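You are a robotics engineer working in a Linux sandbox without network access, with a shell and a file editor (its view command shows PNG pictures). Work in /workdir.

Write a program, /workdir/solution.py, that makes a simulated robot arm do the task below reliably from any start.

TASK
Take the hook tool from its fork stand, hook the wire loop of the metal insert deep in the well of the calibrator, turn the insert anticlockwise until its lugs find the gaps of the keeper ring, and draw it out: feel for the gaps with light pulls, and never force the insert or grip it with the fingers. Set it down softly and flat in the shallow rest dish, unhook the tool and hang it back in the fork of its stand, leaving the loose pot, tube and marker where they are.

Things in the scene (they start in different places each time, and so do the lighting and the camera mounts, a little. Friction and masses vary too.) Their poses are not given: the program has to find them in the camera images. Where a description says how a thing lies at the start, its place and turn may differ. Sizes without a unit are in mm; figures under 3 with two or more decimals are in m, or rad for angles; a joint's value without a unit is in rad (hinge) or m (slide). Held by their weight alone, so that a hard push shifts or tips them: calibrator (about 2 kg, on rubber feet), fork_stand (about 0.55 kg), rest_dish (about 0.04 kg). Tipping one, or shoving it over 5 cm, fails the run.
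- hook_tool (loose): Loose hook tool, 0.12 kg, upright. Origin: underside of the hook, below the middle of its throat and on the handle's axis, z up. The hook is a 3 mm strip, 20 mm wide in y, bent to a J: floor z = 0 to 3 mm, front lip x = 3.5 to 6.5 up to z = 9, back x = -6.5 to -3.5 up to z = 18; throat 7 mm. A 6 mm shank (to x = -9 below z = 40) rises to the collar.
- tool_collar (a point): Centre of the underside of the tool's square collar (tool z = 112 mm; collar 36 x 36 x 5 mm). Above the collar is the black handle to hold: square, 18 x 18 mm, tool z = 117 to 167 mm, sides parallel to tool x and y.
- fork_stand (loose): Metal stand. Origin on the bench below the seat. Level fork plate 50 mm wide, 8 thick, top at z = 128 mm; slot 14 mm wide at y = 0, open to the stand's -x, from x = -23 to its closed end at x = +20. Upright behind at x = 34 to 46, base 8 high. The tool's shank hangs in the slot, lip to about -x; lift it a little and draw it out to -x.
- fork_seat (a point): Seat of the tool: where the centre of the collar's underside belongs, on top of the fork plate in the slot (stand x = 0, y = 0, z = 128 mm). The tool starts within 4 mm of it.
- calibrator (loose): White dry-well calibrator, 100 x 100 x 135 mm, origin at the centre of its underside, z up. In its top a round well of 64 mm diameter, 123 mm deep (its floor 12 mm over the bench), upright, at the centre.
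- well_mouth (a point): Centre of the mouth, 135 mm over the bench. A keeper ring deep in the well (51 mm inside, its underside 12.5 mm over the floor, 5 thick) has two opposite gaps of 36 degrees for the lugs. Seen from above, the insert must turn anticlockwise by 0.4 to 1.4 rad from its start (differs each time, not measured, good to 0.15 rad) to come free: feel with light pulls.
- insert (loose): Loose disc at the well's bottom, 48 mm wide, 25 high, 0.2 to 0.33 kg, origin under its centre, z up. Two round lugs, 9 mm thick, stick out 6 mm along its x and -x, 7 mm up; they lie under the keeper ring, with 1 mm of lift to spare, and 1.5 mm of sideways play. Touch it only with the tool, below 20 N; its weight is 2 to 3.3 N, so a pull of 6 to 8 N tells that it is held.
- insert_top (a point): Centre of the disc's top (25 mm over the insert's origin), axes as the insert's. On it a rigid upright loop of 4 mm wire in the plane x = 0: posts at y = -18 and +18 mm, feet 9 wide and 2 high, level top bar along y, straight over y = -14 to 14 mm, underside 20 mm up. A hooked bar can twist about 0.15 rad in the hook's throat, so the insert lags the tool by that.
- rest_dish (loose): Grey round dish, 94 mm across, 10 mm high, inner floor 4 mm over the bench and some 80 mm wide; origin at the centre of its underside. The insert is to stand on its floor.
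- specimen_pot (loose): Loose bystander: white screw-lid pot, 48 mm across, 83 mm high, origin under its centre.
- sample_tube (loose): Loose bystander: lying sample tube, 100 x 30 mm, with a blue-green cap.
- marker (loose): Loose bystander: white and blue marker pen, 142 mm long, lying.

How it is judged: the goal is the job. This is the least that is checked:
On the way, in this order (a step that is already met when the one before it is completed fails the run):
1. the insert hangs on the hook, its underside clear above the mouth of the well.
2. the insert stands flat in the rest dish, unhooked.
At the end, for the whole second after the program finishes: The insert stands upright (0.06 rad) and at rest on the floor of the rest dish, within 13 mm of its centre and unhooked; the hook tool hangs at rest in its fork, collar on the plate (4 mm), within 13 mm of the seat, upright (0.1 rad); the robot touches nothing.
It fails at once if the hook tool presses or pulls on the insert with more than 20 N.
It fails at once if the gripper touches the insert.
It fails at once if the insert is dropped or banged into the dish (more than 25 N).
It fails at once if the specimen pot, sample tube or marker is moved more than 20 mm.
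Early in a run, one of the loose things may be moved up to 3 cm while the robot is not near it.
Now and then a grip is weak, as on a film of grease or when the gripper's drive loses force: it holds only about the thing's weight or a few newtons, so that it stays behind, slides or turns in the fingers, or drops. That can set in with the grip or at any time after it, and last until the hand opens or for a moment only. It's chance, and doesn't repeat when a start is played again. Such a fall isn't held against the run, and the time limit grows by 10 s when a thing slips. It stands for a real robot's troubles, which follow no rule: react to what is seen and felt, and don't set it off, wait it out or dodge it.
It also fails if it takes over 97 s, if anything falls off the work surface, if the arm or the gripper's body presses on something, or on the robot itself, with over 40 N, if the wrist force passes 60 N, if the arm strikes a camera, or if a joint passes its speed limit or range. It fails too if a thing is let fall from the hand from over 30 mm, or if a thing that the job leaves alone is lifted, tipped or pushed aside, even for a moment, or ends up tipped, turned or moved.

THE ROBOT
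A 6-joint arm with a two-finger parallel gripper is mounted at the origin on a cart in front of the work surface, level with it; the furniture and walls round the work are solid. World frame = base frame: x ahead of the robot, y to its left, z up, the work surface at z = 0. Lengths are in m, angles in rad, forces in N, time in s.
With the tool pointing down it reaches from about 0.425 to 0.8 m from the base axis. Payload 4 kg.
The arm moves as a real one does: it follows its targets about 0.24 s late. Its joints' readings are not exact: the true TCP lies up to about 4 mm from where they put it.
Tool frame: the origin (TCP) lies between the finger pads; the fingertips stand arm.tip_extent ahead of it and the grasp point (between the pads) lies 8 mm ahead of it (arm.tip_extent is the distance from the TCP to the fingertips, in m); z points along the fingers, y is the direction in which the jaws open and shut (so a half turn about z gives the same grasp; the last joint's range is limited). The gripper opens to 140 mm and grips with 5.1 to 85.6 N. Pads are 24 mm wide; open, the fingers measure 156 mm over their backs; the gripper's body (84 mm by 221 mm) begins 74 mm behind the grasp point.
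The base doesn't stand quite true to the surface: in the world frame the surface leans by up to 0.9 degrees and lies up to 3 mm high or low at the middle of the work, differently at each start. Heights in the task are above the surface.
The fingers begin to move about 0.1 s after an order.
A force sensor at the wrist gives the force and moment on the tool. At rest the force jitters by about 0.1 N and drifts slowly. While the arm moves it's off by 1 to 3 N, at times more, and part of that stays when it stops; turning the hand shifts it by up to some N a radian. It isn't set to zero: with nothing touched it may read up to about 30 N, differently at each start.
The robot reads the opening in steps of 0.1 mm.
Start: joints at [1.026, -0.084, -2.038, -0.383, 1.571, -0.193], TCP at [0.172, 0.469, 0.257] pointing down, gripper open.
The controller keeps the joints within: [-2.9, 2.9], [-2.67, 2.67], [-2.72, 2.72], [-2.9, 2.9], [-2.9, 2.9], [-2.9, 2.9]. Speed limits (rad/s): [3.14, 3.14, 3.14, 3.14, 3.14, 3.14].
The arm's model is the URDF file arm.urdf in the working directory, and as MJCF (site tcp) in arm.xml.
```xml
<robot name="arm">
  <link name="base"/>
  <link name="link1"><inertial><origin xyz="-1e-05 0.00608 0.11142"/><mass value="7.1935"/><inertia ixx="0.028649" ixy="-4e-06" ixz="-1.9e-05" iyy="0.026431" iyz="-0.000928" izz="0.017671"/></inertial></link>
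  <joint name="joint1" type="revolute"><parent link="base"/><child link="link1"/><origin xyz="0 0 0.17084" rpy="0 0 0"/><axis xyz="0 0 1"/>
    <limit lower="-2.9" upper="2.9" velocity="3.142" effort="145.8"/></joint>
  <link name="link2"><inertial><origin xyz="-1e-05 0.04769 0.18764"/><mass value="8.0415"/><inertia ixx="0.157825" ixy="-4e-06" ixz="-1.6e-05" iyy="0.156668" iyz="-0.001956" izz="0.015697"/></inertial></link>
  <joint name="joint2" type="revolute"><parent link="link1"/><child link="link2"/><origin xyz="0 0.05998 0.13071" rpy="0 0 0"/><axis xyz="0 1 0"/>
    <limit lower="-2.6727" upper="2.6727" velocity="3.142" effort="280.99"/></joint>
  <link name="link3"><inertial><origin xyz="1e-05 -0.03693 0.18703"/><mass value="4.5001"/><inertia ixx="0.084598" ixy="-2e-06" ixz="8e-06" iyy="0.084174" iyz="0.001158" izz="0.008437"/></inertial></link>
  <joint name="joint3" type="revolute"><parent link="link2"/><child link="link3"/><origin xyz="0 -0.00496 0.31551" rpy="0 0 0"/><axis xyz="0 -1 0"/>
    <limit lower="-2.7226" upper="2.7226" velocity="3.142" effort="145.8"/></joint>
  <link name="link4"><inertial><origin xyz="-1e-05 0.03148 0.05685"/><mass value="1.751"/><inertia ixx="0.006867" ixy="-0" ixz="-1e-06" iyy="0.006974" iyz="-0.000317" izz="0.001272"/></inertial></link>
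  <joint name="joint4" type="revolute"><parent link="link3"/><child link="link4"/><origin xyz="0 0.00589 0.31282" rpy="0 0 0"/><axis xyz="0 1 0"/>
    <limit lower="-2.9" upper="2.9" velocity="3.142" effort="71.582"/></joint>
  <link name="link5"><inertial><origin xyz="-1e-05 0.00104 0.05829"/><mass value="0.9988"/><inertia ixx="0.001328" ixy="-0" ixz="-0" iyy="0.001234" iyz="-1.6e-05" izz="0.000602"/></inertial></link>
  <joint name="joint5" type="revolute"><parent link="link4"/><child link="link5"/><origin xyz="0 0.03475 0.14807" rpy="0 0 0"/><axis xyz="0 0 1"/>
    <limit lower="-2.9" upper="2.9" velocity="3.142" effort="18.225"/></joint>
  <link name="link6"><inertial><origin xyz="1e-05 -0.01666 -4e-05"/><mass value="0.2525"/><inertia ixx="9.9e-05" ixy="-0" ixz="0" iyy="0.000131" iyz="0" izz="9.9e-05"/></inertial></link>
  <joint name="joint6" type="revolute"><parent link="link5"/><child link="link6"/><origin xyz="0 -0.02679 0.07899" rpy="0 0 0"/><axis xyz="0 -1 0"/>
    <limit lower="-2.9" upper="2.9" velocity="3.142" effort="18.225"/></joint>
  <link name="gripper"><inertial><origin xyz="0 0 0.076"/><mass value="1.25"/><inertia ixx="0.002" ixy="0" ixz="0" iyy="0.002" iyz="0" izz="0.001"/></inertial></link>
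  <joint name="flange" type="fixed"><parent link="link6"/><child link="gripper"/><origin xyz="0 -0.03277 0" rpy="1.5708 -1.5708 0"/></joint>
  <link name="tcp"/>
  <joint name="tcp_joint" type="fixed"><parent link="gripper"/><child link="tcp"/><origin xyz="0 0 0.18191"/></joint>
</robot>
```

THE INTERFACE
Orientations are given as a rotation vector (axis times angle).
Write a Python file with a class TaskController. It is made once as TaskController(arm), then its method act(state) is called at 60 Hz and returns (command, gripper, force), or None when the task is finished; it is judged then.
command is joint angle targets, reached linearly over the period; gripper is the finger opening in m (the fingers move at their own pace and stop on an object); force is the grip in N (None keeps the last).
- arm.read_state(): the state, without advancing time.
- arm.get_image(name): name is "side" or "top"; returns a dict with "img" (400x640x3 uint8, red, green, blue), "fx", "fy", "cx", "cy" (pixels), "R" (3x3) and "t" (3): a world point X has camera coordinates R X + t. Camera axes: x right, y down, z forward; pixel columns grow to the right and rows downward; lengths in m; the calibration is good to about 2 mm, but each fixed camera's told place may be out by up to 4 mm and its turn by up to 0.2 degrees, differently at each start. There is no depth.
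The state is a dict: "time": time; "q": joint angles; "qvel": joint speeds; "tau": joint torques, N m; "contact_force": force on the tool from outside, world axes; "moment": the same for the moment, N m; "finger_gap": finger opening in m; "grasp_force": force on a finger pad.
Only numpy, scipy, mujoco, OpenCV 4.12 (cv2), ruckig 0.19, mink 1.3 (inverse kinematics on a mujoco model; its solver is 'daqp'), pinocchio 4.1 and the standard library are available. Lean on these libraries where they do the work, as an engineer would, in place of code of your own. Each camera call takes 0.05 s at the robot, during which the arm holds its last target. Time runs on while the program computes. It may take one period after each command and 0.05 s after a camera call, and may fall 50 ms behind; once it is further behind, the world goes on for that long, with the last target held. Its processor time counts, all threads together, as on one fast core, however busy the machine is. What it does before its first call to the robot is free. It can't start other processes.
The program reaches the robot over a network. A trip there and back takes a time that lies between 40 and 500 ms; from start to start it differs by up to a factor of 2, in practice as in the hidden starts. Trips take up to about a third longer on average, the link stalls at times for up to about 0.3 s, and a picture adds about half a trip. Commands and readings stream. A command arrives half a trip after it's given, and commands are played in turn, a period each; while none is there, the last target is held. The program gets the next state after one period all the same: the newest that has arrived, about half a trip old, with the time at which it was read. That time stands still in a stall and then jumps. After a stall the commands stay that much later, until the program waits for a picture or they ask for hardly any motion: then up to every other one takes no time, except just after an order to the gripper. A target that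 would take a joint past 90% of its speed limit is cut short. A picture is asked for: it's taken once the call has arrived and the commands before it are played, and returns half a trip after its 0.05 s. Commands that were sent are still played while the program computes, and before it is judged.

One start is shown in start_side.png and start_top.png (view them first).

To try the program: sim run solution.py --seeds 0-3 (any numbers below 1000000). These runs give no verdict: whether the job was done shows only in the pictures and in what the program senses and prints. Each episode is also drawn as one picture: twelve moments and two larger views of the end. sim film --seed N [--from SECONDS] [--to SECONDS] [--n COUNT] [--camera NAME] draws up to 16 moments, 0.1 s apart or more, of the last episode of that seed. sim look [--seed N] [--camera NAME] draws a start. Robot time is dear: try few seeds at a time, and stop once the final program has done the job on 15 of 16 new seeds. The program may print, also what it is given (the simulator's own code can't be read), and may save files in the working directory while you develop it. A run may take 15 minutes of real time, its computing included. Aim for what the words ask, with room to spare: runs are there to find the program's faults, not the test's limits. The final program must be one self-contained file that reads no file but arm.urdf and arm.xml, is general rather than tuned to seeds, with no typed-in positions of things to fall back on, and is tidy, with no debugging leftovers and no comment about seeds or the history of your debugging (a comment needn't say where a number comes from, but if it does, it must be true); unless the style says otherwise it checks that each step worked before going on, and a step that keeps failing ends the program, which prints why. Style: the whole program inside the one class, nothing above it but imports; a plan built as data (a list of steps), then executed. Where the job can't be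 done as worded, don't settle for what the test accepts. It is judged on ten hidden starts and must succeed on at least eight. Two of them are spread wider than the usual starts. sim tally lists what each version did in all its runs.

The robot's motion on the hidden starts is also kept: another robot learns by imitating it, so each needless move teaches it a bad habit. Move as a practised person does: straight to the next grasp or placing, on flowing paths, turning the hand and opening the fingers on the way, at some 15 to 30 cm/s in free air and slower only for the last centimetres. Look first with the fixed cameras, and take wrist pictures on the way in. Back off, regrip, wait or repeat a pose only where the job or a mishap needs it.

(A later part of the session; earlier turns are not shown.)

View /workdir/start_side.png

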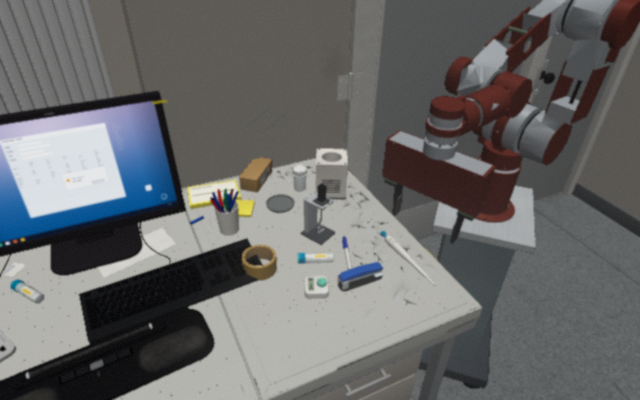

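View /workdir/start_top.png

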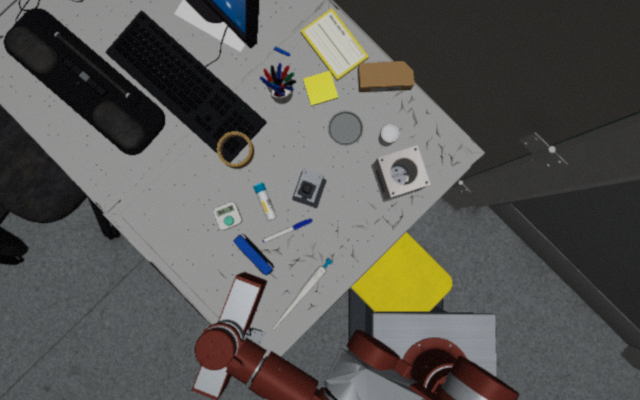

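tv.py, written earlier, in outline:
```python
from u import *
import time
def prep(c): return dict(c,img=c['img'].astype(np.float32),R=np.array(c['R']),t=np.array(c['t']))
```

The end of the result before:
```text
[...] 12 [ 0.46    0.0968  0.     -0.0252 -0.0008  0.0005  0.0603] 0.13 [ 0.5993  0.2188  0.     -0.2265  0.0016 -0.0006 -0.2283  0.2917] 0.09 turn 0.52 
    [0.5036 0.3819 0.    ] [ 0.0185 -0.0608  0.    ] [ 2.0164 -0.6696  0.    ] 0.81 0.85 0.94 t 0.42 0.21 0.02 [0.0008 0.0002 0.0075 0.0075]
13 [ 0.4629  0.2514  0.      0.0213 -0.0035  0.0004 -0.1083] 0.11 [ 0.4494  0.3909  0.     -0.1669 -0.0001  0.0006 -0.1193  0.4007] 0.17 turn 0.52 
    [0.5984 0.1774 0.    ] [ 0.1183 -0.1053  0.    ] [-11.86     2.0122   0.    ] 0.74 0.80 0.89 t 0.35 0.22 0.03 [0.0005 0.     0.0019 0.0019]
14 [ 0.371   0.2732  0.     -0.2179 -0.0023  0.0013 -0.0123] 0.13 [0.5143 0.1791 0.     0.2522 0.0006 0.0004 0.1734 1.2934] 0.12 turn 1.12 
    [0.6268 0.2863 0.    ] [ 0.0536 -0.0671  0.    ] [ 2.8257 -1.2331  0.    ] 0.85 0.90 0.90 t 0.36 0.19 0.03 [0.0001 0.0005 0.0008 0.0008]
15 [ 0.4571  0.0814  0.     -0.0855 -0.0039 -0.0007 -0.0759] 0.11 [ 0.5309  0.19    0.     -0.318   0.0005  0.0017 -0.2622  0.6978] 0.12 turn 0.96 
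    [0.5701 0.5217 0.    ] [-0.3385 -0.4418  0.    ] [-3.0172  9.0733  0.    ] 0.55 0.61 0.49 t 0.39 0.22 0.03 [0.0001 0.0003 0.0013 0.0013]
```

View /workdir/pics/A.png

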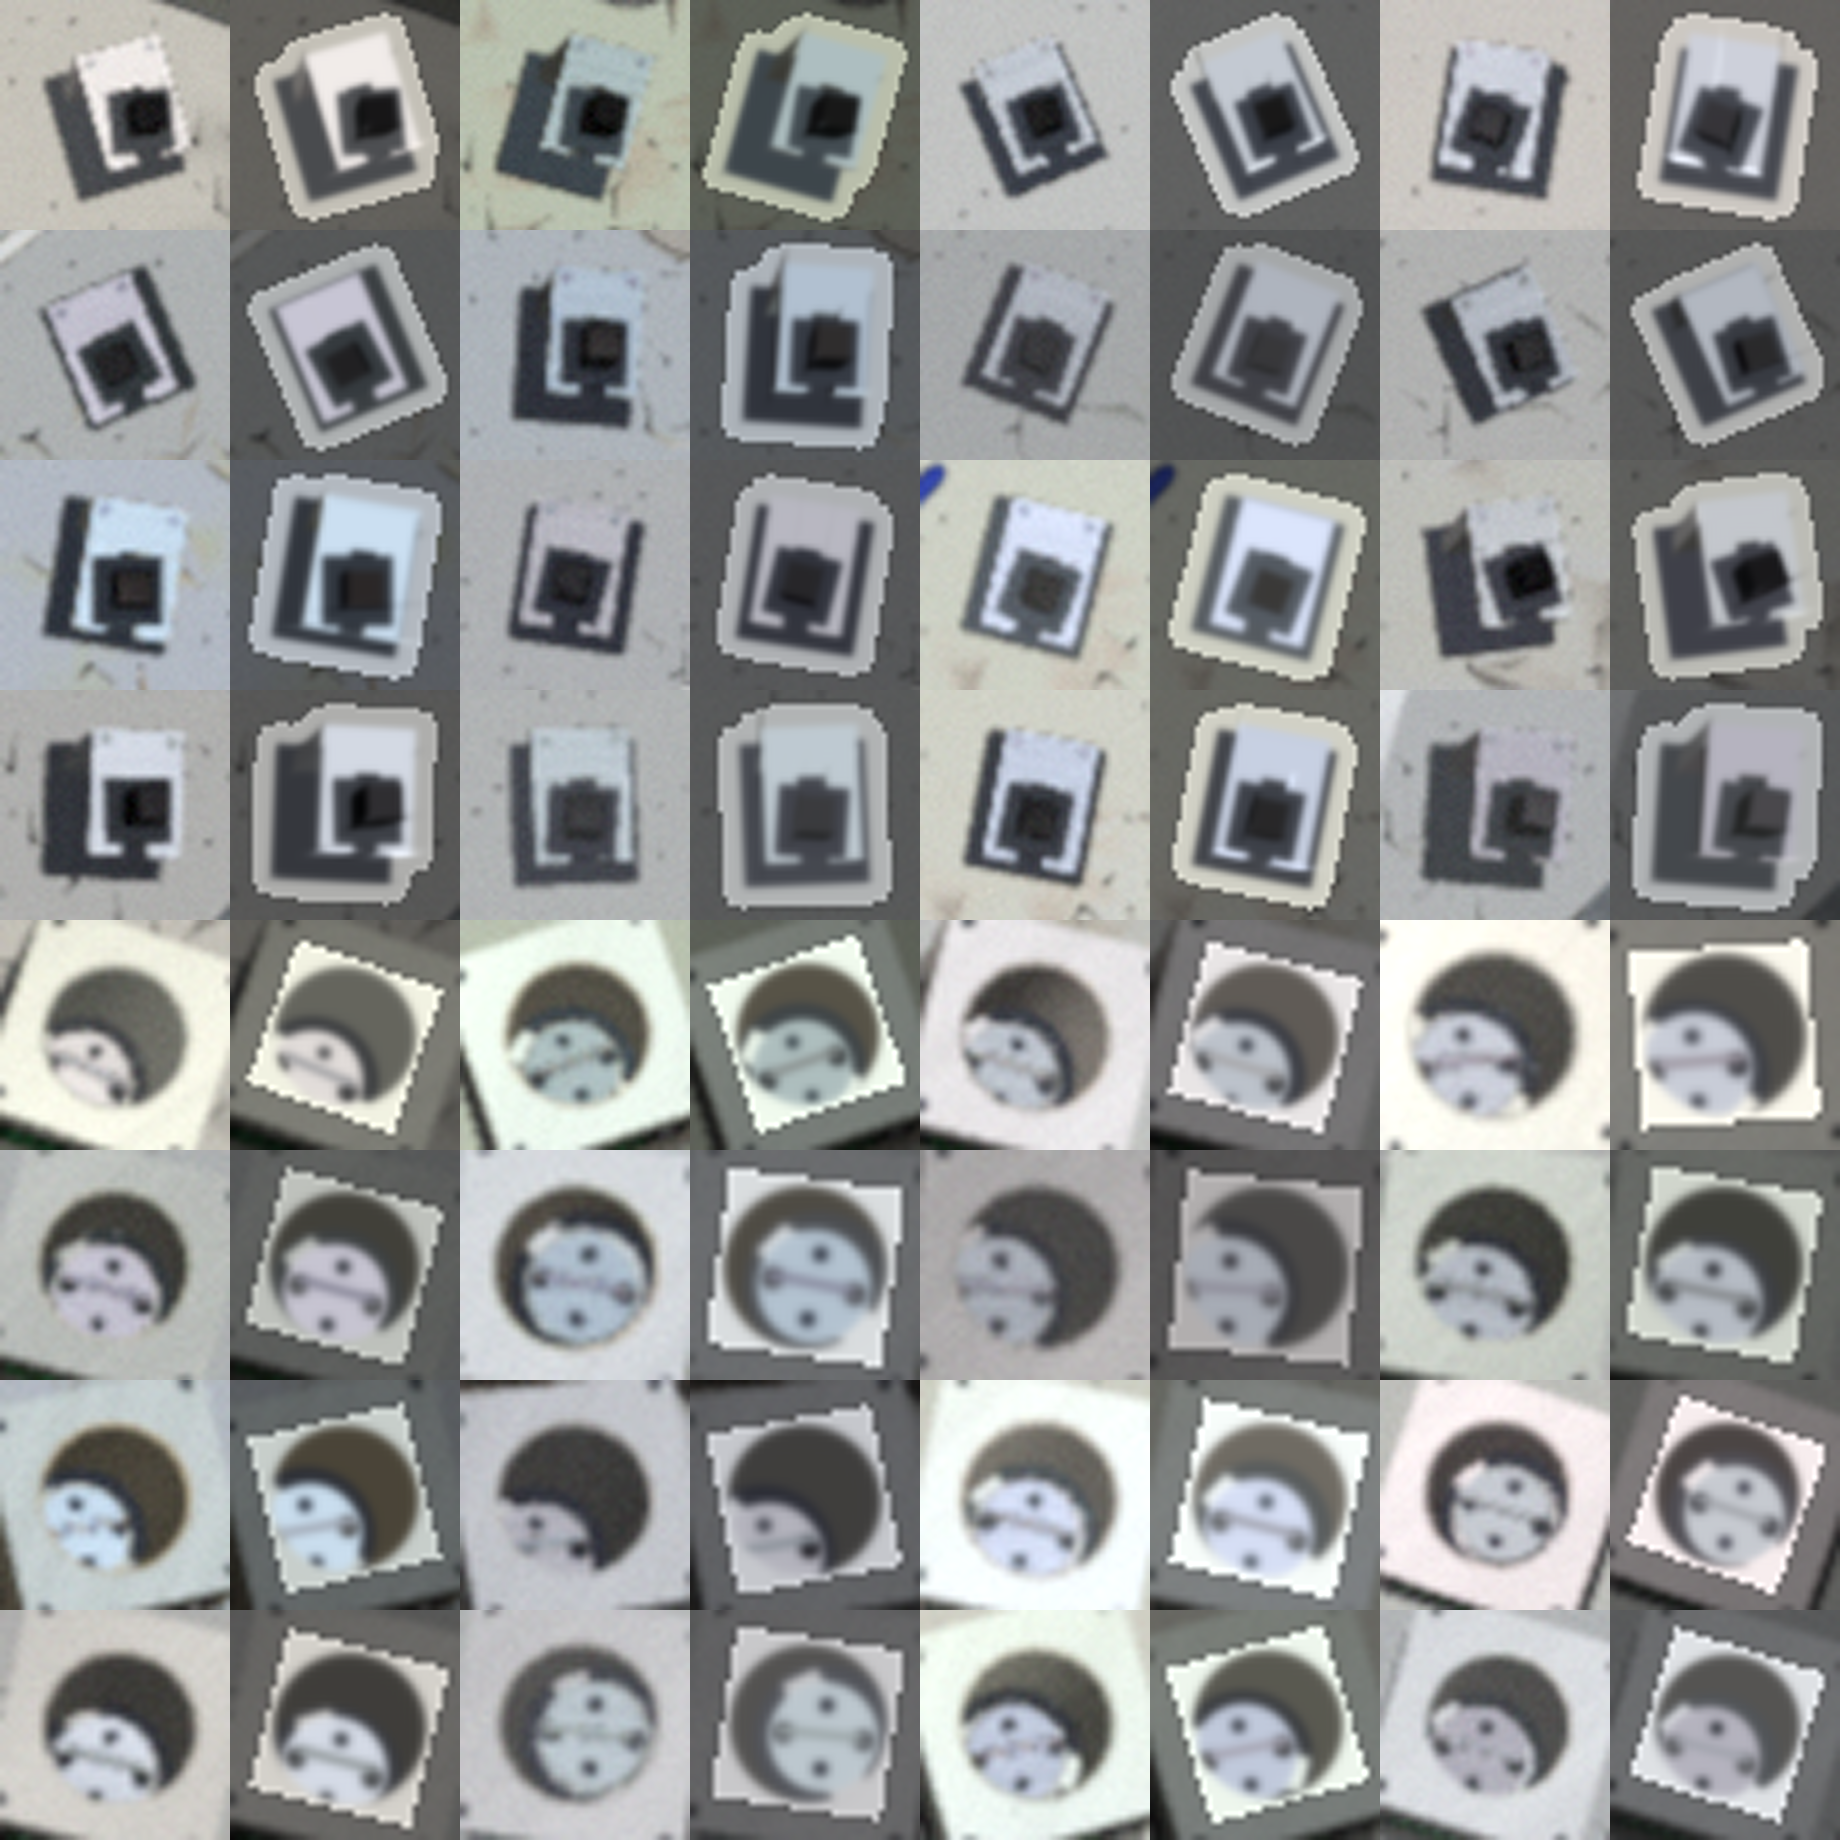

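```bash
cd /workdir; cat > t2.py <<'E'
from tv import *
np.set_printoptions(precision=2,suppress=True,linewidth=200)
R=[]
def ds(p): return [v.box("base", p, (p[7],p[8]), (-p[9], p[9]), (0, 8), shaded=False)]+v.draw_stand(p)[1:]
for s in range(16):
    top=prep(load(s)['top'][0]);S,m=v.find_stand(top)
    p,m2=v.fit(top,ds,np.r_[S,-30,50,35],[.005,.005,0,.2,.003,.003,.2,5,5,5],v.region(top,v.draw_stand(S),4));R.append(np.r_[p[4:6]*1e3,p[7:],m,m2])
print(np.median(R,0),np.std(R,0))
for sh in (.9,1.05,1.2,1.4):
    V.SHARPNESS=sh;print(sh,v.fit(top,ds,p,[],v.region(top,v.draw_stand(S),4),rounds=0)[1],v.find_well(top)[1])
V.SHARPNESS=1.05
L,P=pickle.load(open('data/e1.pkl','rb'));A=[]
def dh(p): return [v.box("body", p, (-p[4], p[4]), (-p[5], p[5]), (p[6], p[7])),v.slab("cap", p, (-p[8], p[8]), (-p[9], p[9]), 160)]
for i in (1,2,3):
  for c in ('top','side'):
    vw=prep(P[i][c]);bd=prep(P[0][c]);g=np.r_[P[i]['p'],27,110.5,70,158,24.5,107]
    p=g
    for it in range(2):
      m=v.region(vw,[v.box('',p,(-27,27),y,(80,160)) for y in ((-110,-70),(70,110))],4)&~v.region(vw,[v.box('',p,(-33,33),(-33,33),(160,290))],1)
      p,e=v.fit(vw,dh,p,([.006,.006,0,.01] if c=='top' else [.006,0,.006,.01])+[it*x for x in (2,2,5,2,2,2)],m,bd,rounds=15)
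    print(i,c,(p-g)[:4]*1e3,p[4:],e);A.append(show(vw,dh,p,m,bd,440))
cv2.imwrite('pics/A.png',tile(A,2))
E
OPENBLAS_NUM_THREADS=1 python3 t2.py
```

View /workdir/pics/A.png

```text
[  0.78   0.01 -27.37  51.92  34.8    0.11   0.1 ] [1.22 0.77 1.28 1.31 0.18 0.02 0.01]
0.9 0.09666827952282647 0.12270583224013626
1.05 0.08947482346002 0.11553042182327633
1.2 0.0889847109474859 0.11441616529678877
1.4 0.09371781102143853 0.11788244815353804
1 top [ 4.44  0.54  0.   -4.31] [ 25.34 111.83  61.12 160.01  24.3  106.85] 0.22597983273362565
1 side [ 5.08  0.   13.87 -7.67] [ 25.25 111.3   62.81 159.66  23.27 106.1 ] 0.09688860272594604
2 top [ 7.25 -3.1   0.   -5.31] [ 25.54 112.15  59.91 159.41  24.16 107.03] 0.13846305547390134
2 side [ 5.53  0.   13.18  0.51] [ 25.06 110.61  62.94 159.59  23.76 105.08] 0.20906204719412494
3 top [ 6.42 -2.52  0.   -3.79] [ 25.25 112.7   66.36 159.13  23.98 106.59] 0.2023777978726498
3 side [ 6.18  0.   12.28  3.93] [ 24.41 109.42  62.93 159.3   23.77 103.84] 0.0733061176441853
```

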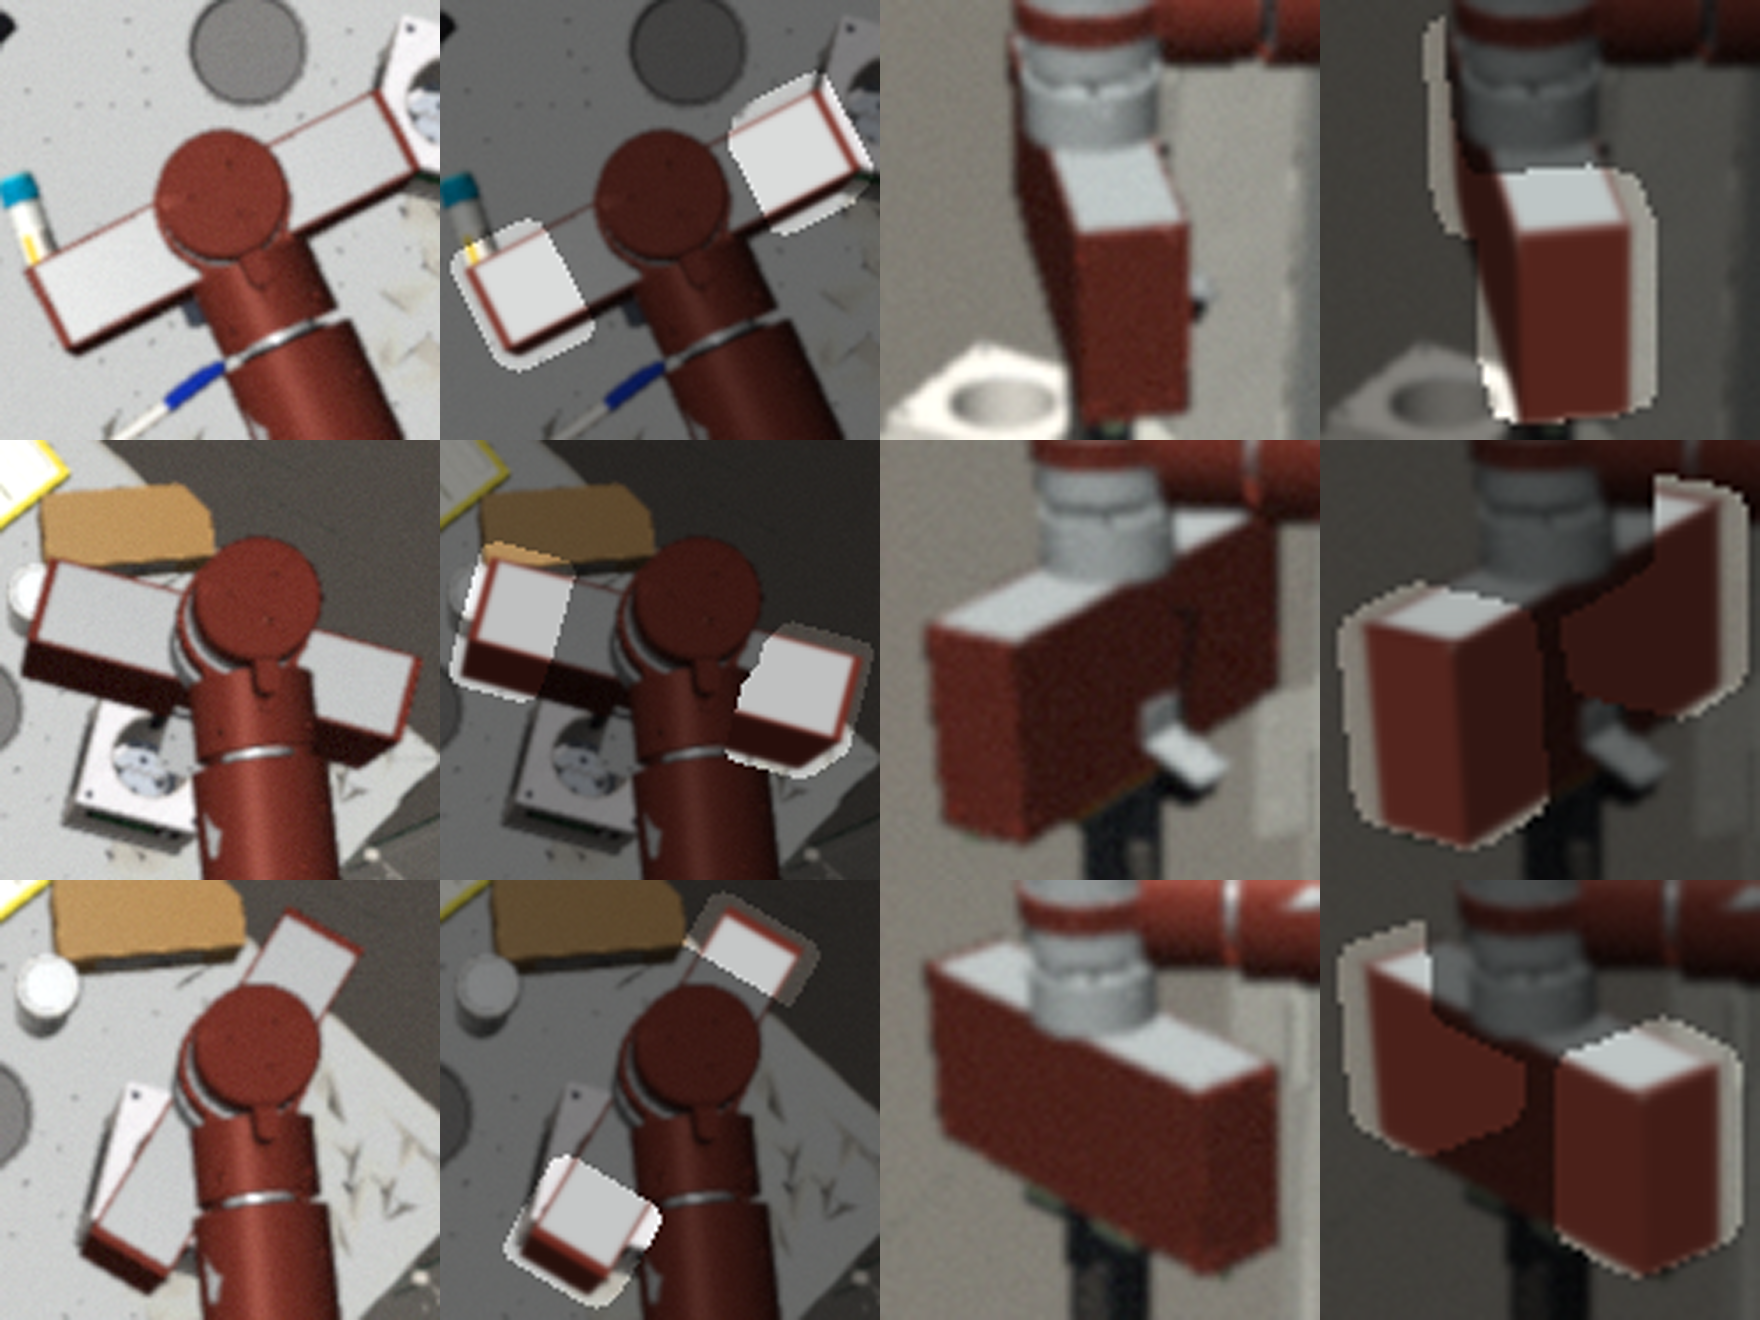

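```bash
cd /workdir; cat > t3.py <<'E'
from tv import *
import mujoco
m=mujoco.MjModel.from_xml_path('arm.xml');D=mujoco.MjData(m)
np.set_printoptions(precision=2,suppress=True,linewidth=200);V.SHARPNESS=1.13
def dh(p): return [v.box("body", p, (-p[4], p[4]), (-p[5], p[5]), (p[6], 167.5)),v.slab("cap", p, (-p[7], p[7]), (-p[8], p[8]), 168)]
R=[];A=[]
for s in range(16):
    d=load(s);D.qpos[:]=d['state']['q'];mujoco.mj_kinematics(m,D);X=D.site_xpos[0];M=D.site_xmat[0].reshape(3,3)
    g=np.r_[X-M[:,2]*.15-[0,0,.15],np.arctan2(M[1,0],M[0,0]),25,110.5,71,24,106];r=[]
    g[2]+=.09*M[2,1]
    for c in ('top','side'):
        vw=prep(d[c][0]);p=g
        for it in range(2):
            k=v.region(vw,[v.box('',p,(-27,27),(-110,-80),(90,168))],4)
            p,e=v.fit(vw,dh,p,([.006,.006,0,0] if c=='top' else [.006,0,.006,0])+[0]*5,k,None,rounds=15)
        r+=list((p-g)[:3]*1e3)
    df=lambda f:[v.box('f',f,(-12,12),(-78,-70),(-19,40),False)]
    f,e=v.fit(vw,df,p[:4],[.004,0,.006,0],k:=v.region(vw,[v.box('',p,(-12,12),(-78,-70),(-19,0))],4),rounds=15)
    if s<4:A.append(show(vw,df,f,k))
    R.append(r+list((f-p[:4])[:3]*1e3));print(s,np.array(R[-1]))
print(np.mean(R,0),np.std(R,0));cv2.imwrite('pics/A.png',tile(A,2))
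E
OPENBLAS_NUM_THREADS=1 python3 t3.py
```

```text
0 [ 0.63  1.65  0.   -2.03  0.    5.22  0.67  0.   -8.64]
1 [-4.85  4.63  0.   -2.09  0.   12.29  0.41  0.   -8.15]
2 [ 0.68  1.84  0.    3.42  0.    4.48  1.01  0.   -7.54]
3 [-2.06 -1.71  0.   -2.16  0.   13.92 -0.01  0.   -7.51]
4 [-4.5   4.32  0.    0.23  0.   10.93  0.36  0.   -5.48]
5 [-1.55  1.66  0.   -1.59  0.   10.41  1.37  0.   -8.36]
6 [-3.4   0.47  0.   -2.11  0.   11.02  1.37  0.   -7.24]
7 [-4.5  -0.31  0.   -2.12  0.    8.86 -0.17  0.   -6.7 ]
8 [-2.62 -1.28  0.   -2.87  0.   13.48  0.59  0.   -5.27]
9 [ 1.4   2.36  0.    0.32  0.    6.36  0.25  0.   -7.28]
10 [-1.79  1.75  0.   -0.56  0.    7.44  0.07  0.   -8.61]
11 [-6.93 -0.36  0.    4.65  0.   13.07  0.1   0.   -8.75]
12 [-2.16  3.15  0.   -0.17  0.   11.31  1.17  0.   -8.4 ]
13 [ 2.27  2.48  0.   -3.49  0.   13.29  0.05  0.   -8.14]
14 [-3.98  4.96  0.    1.09  0.    9.81  0.84  0.   -9.93]
15 [-1.29  2.45  0.   -1.85  0.    6.8   0.98  0.   -9.63]
[-2.17  1.75  0.   -0.71  0.    9.92  0.57  0.   -7.85] [2.44 1.94 0.   2.17 0.   2.97 0.49 0.   1.24]
```

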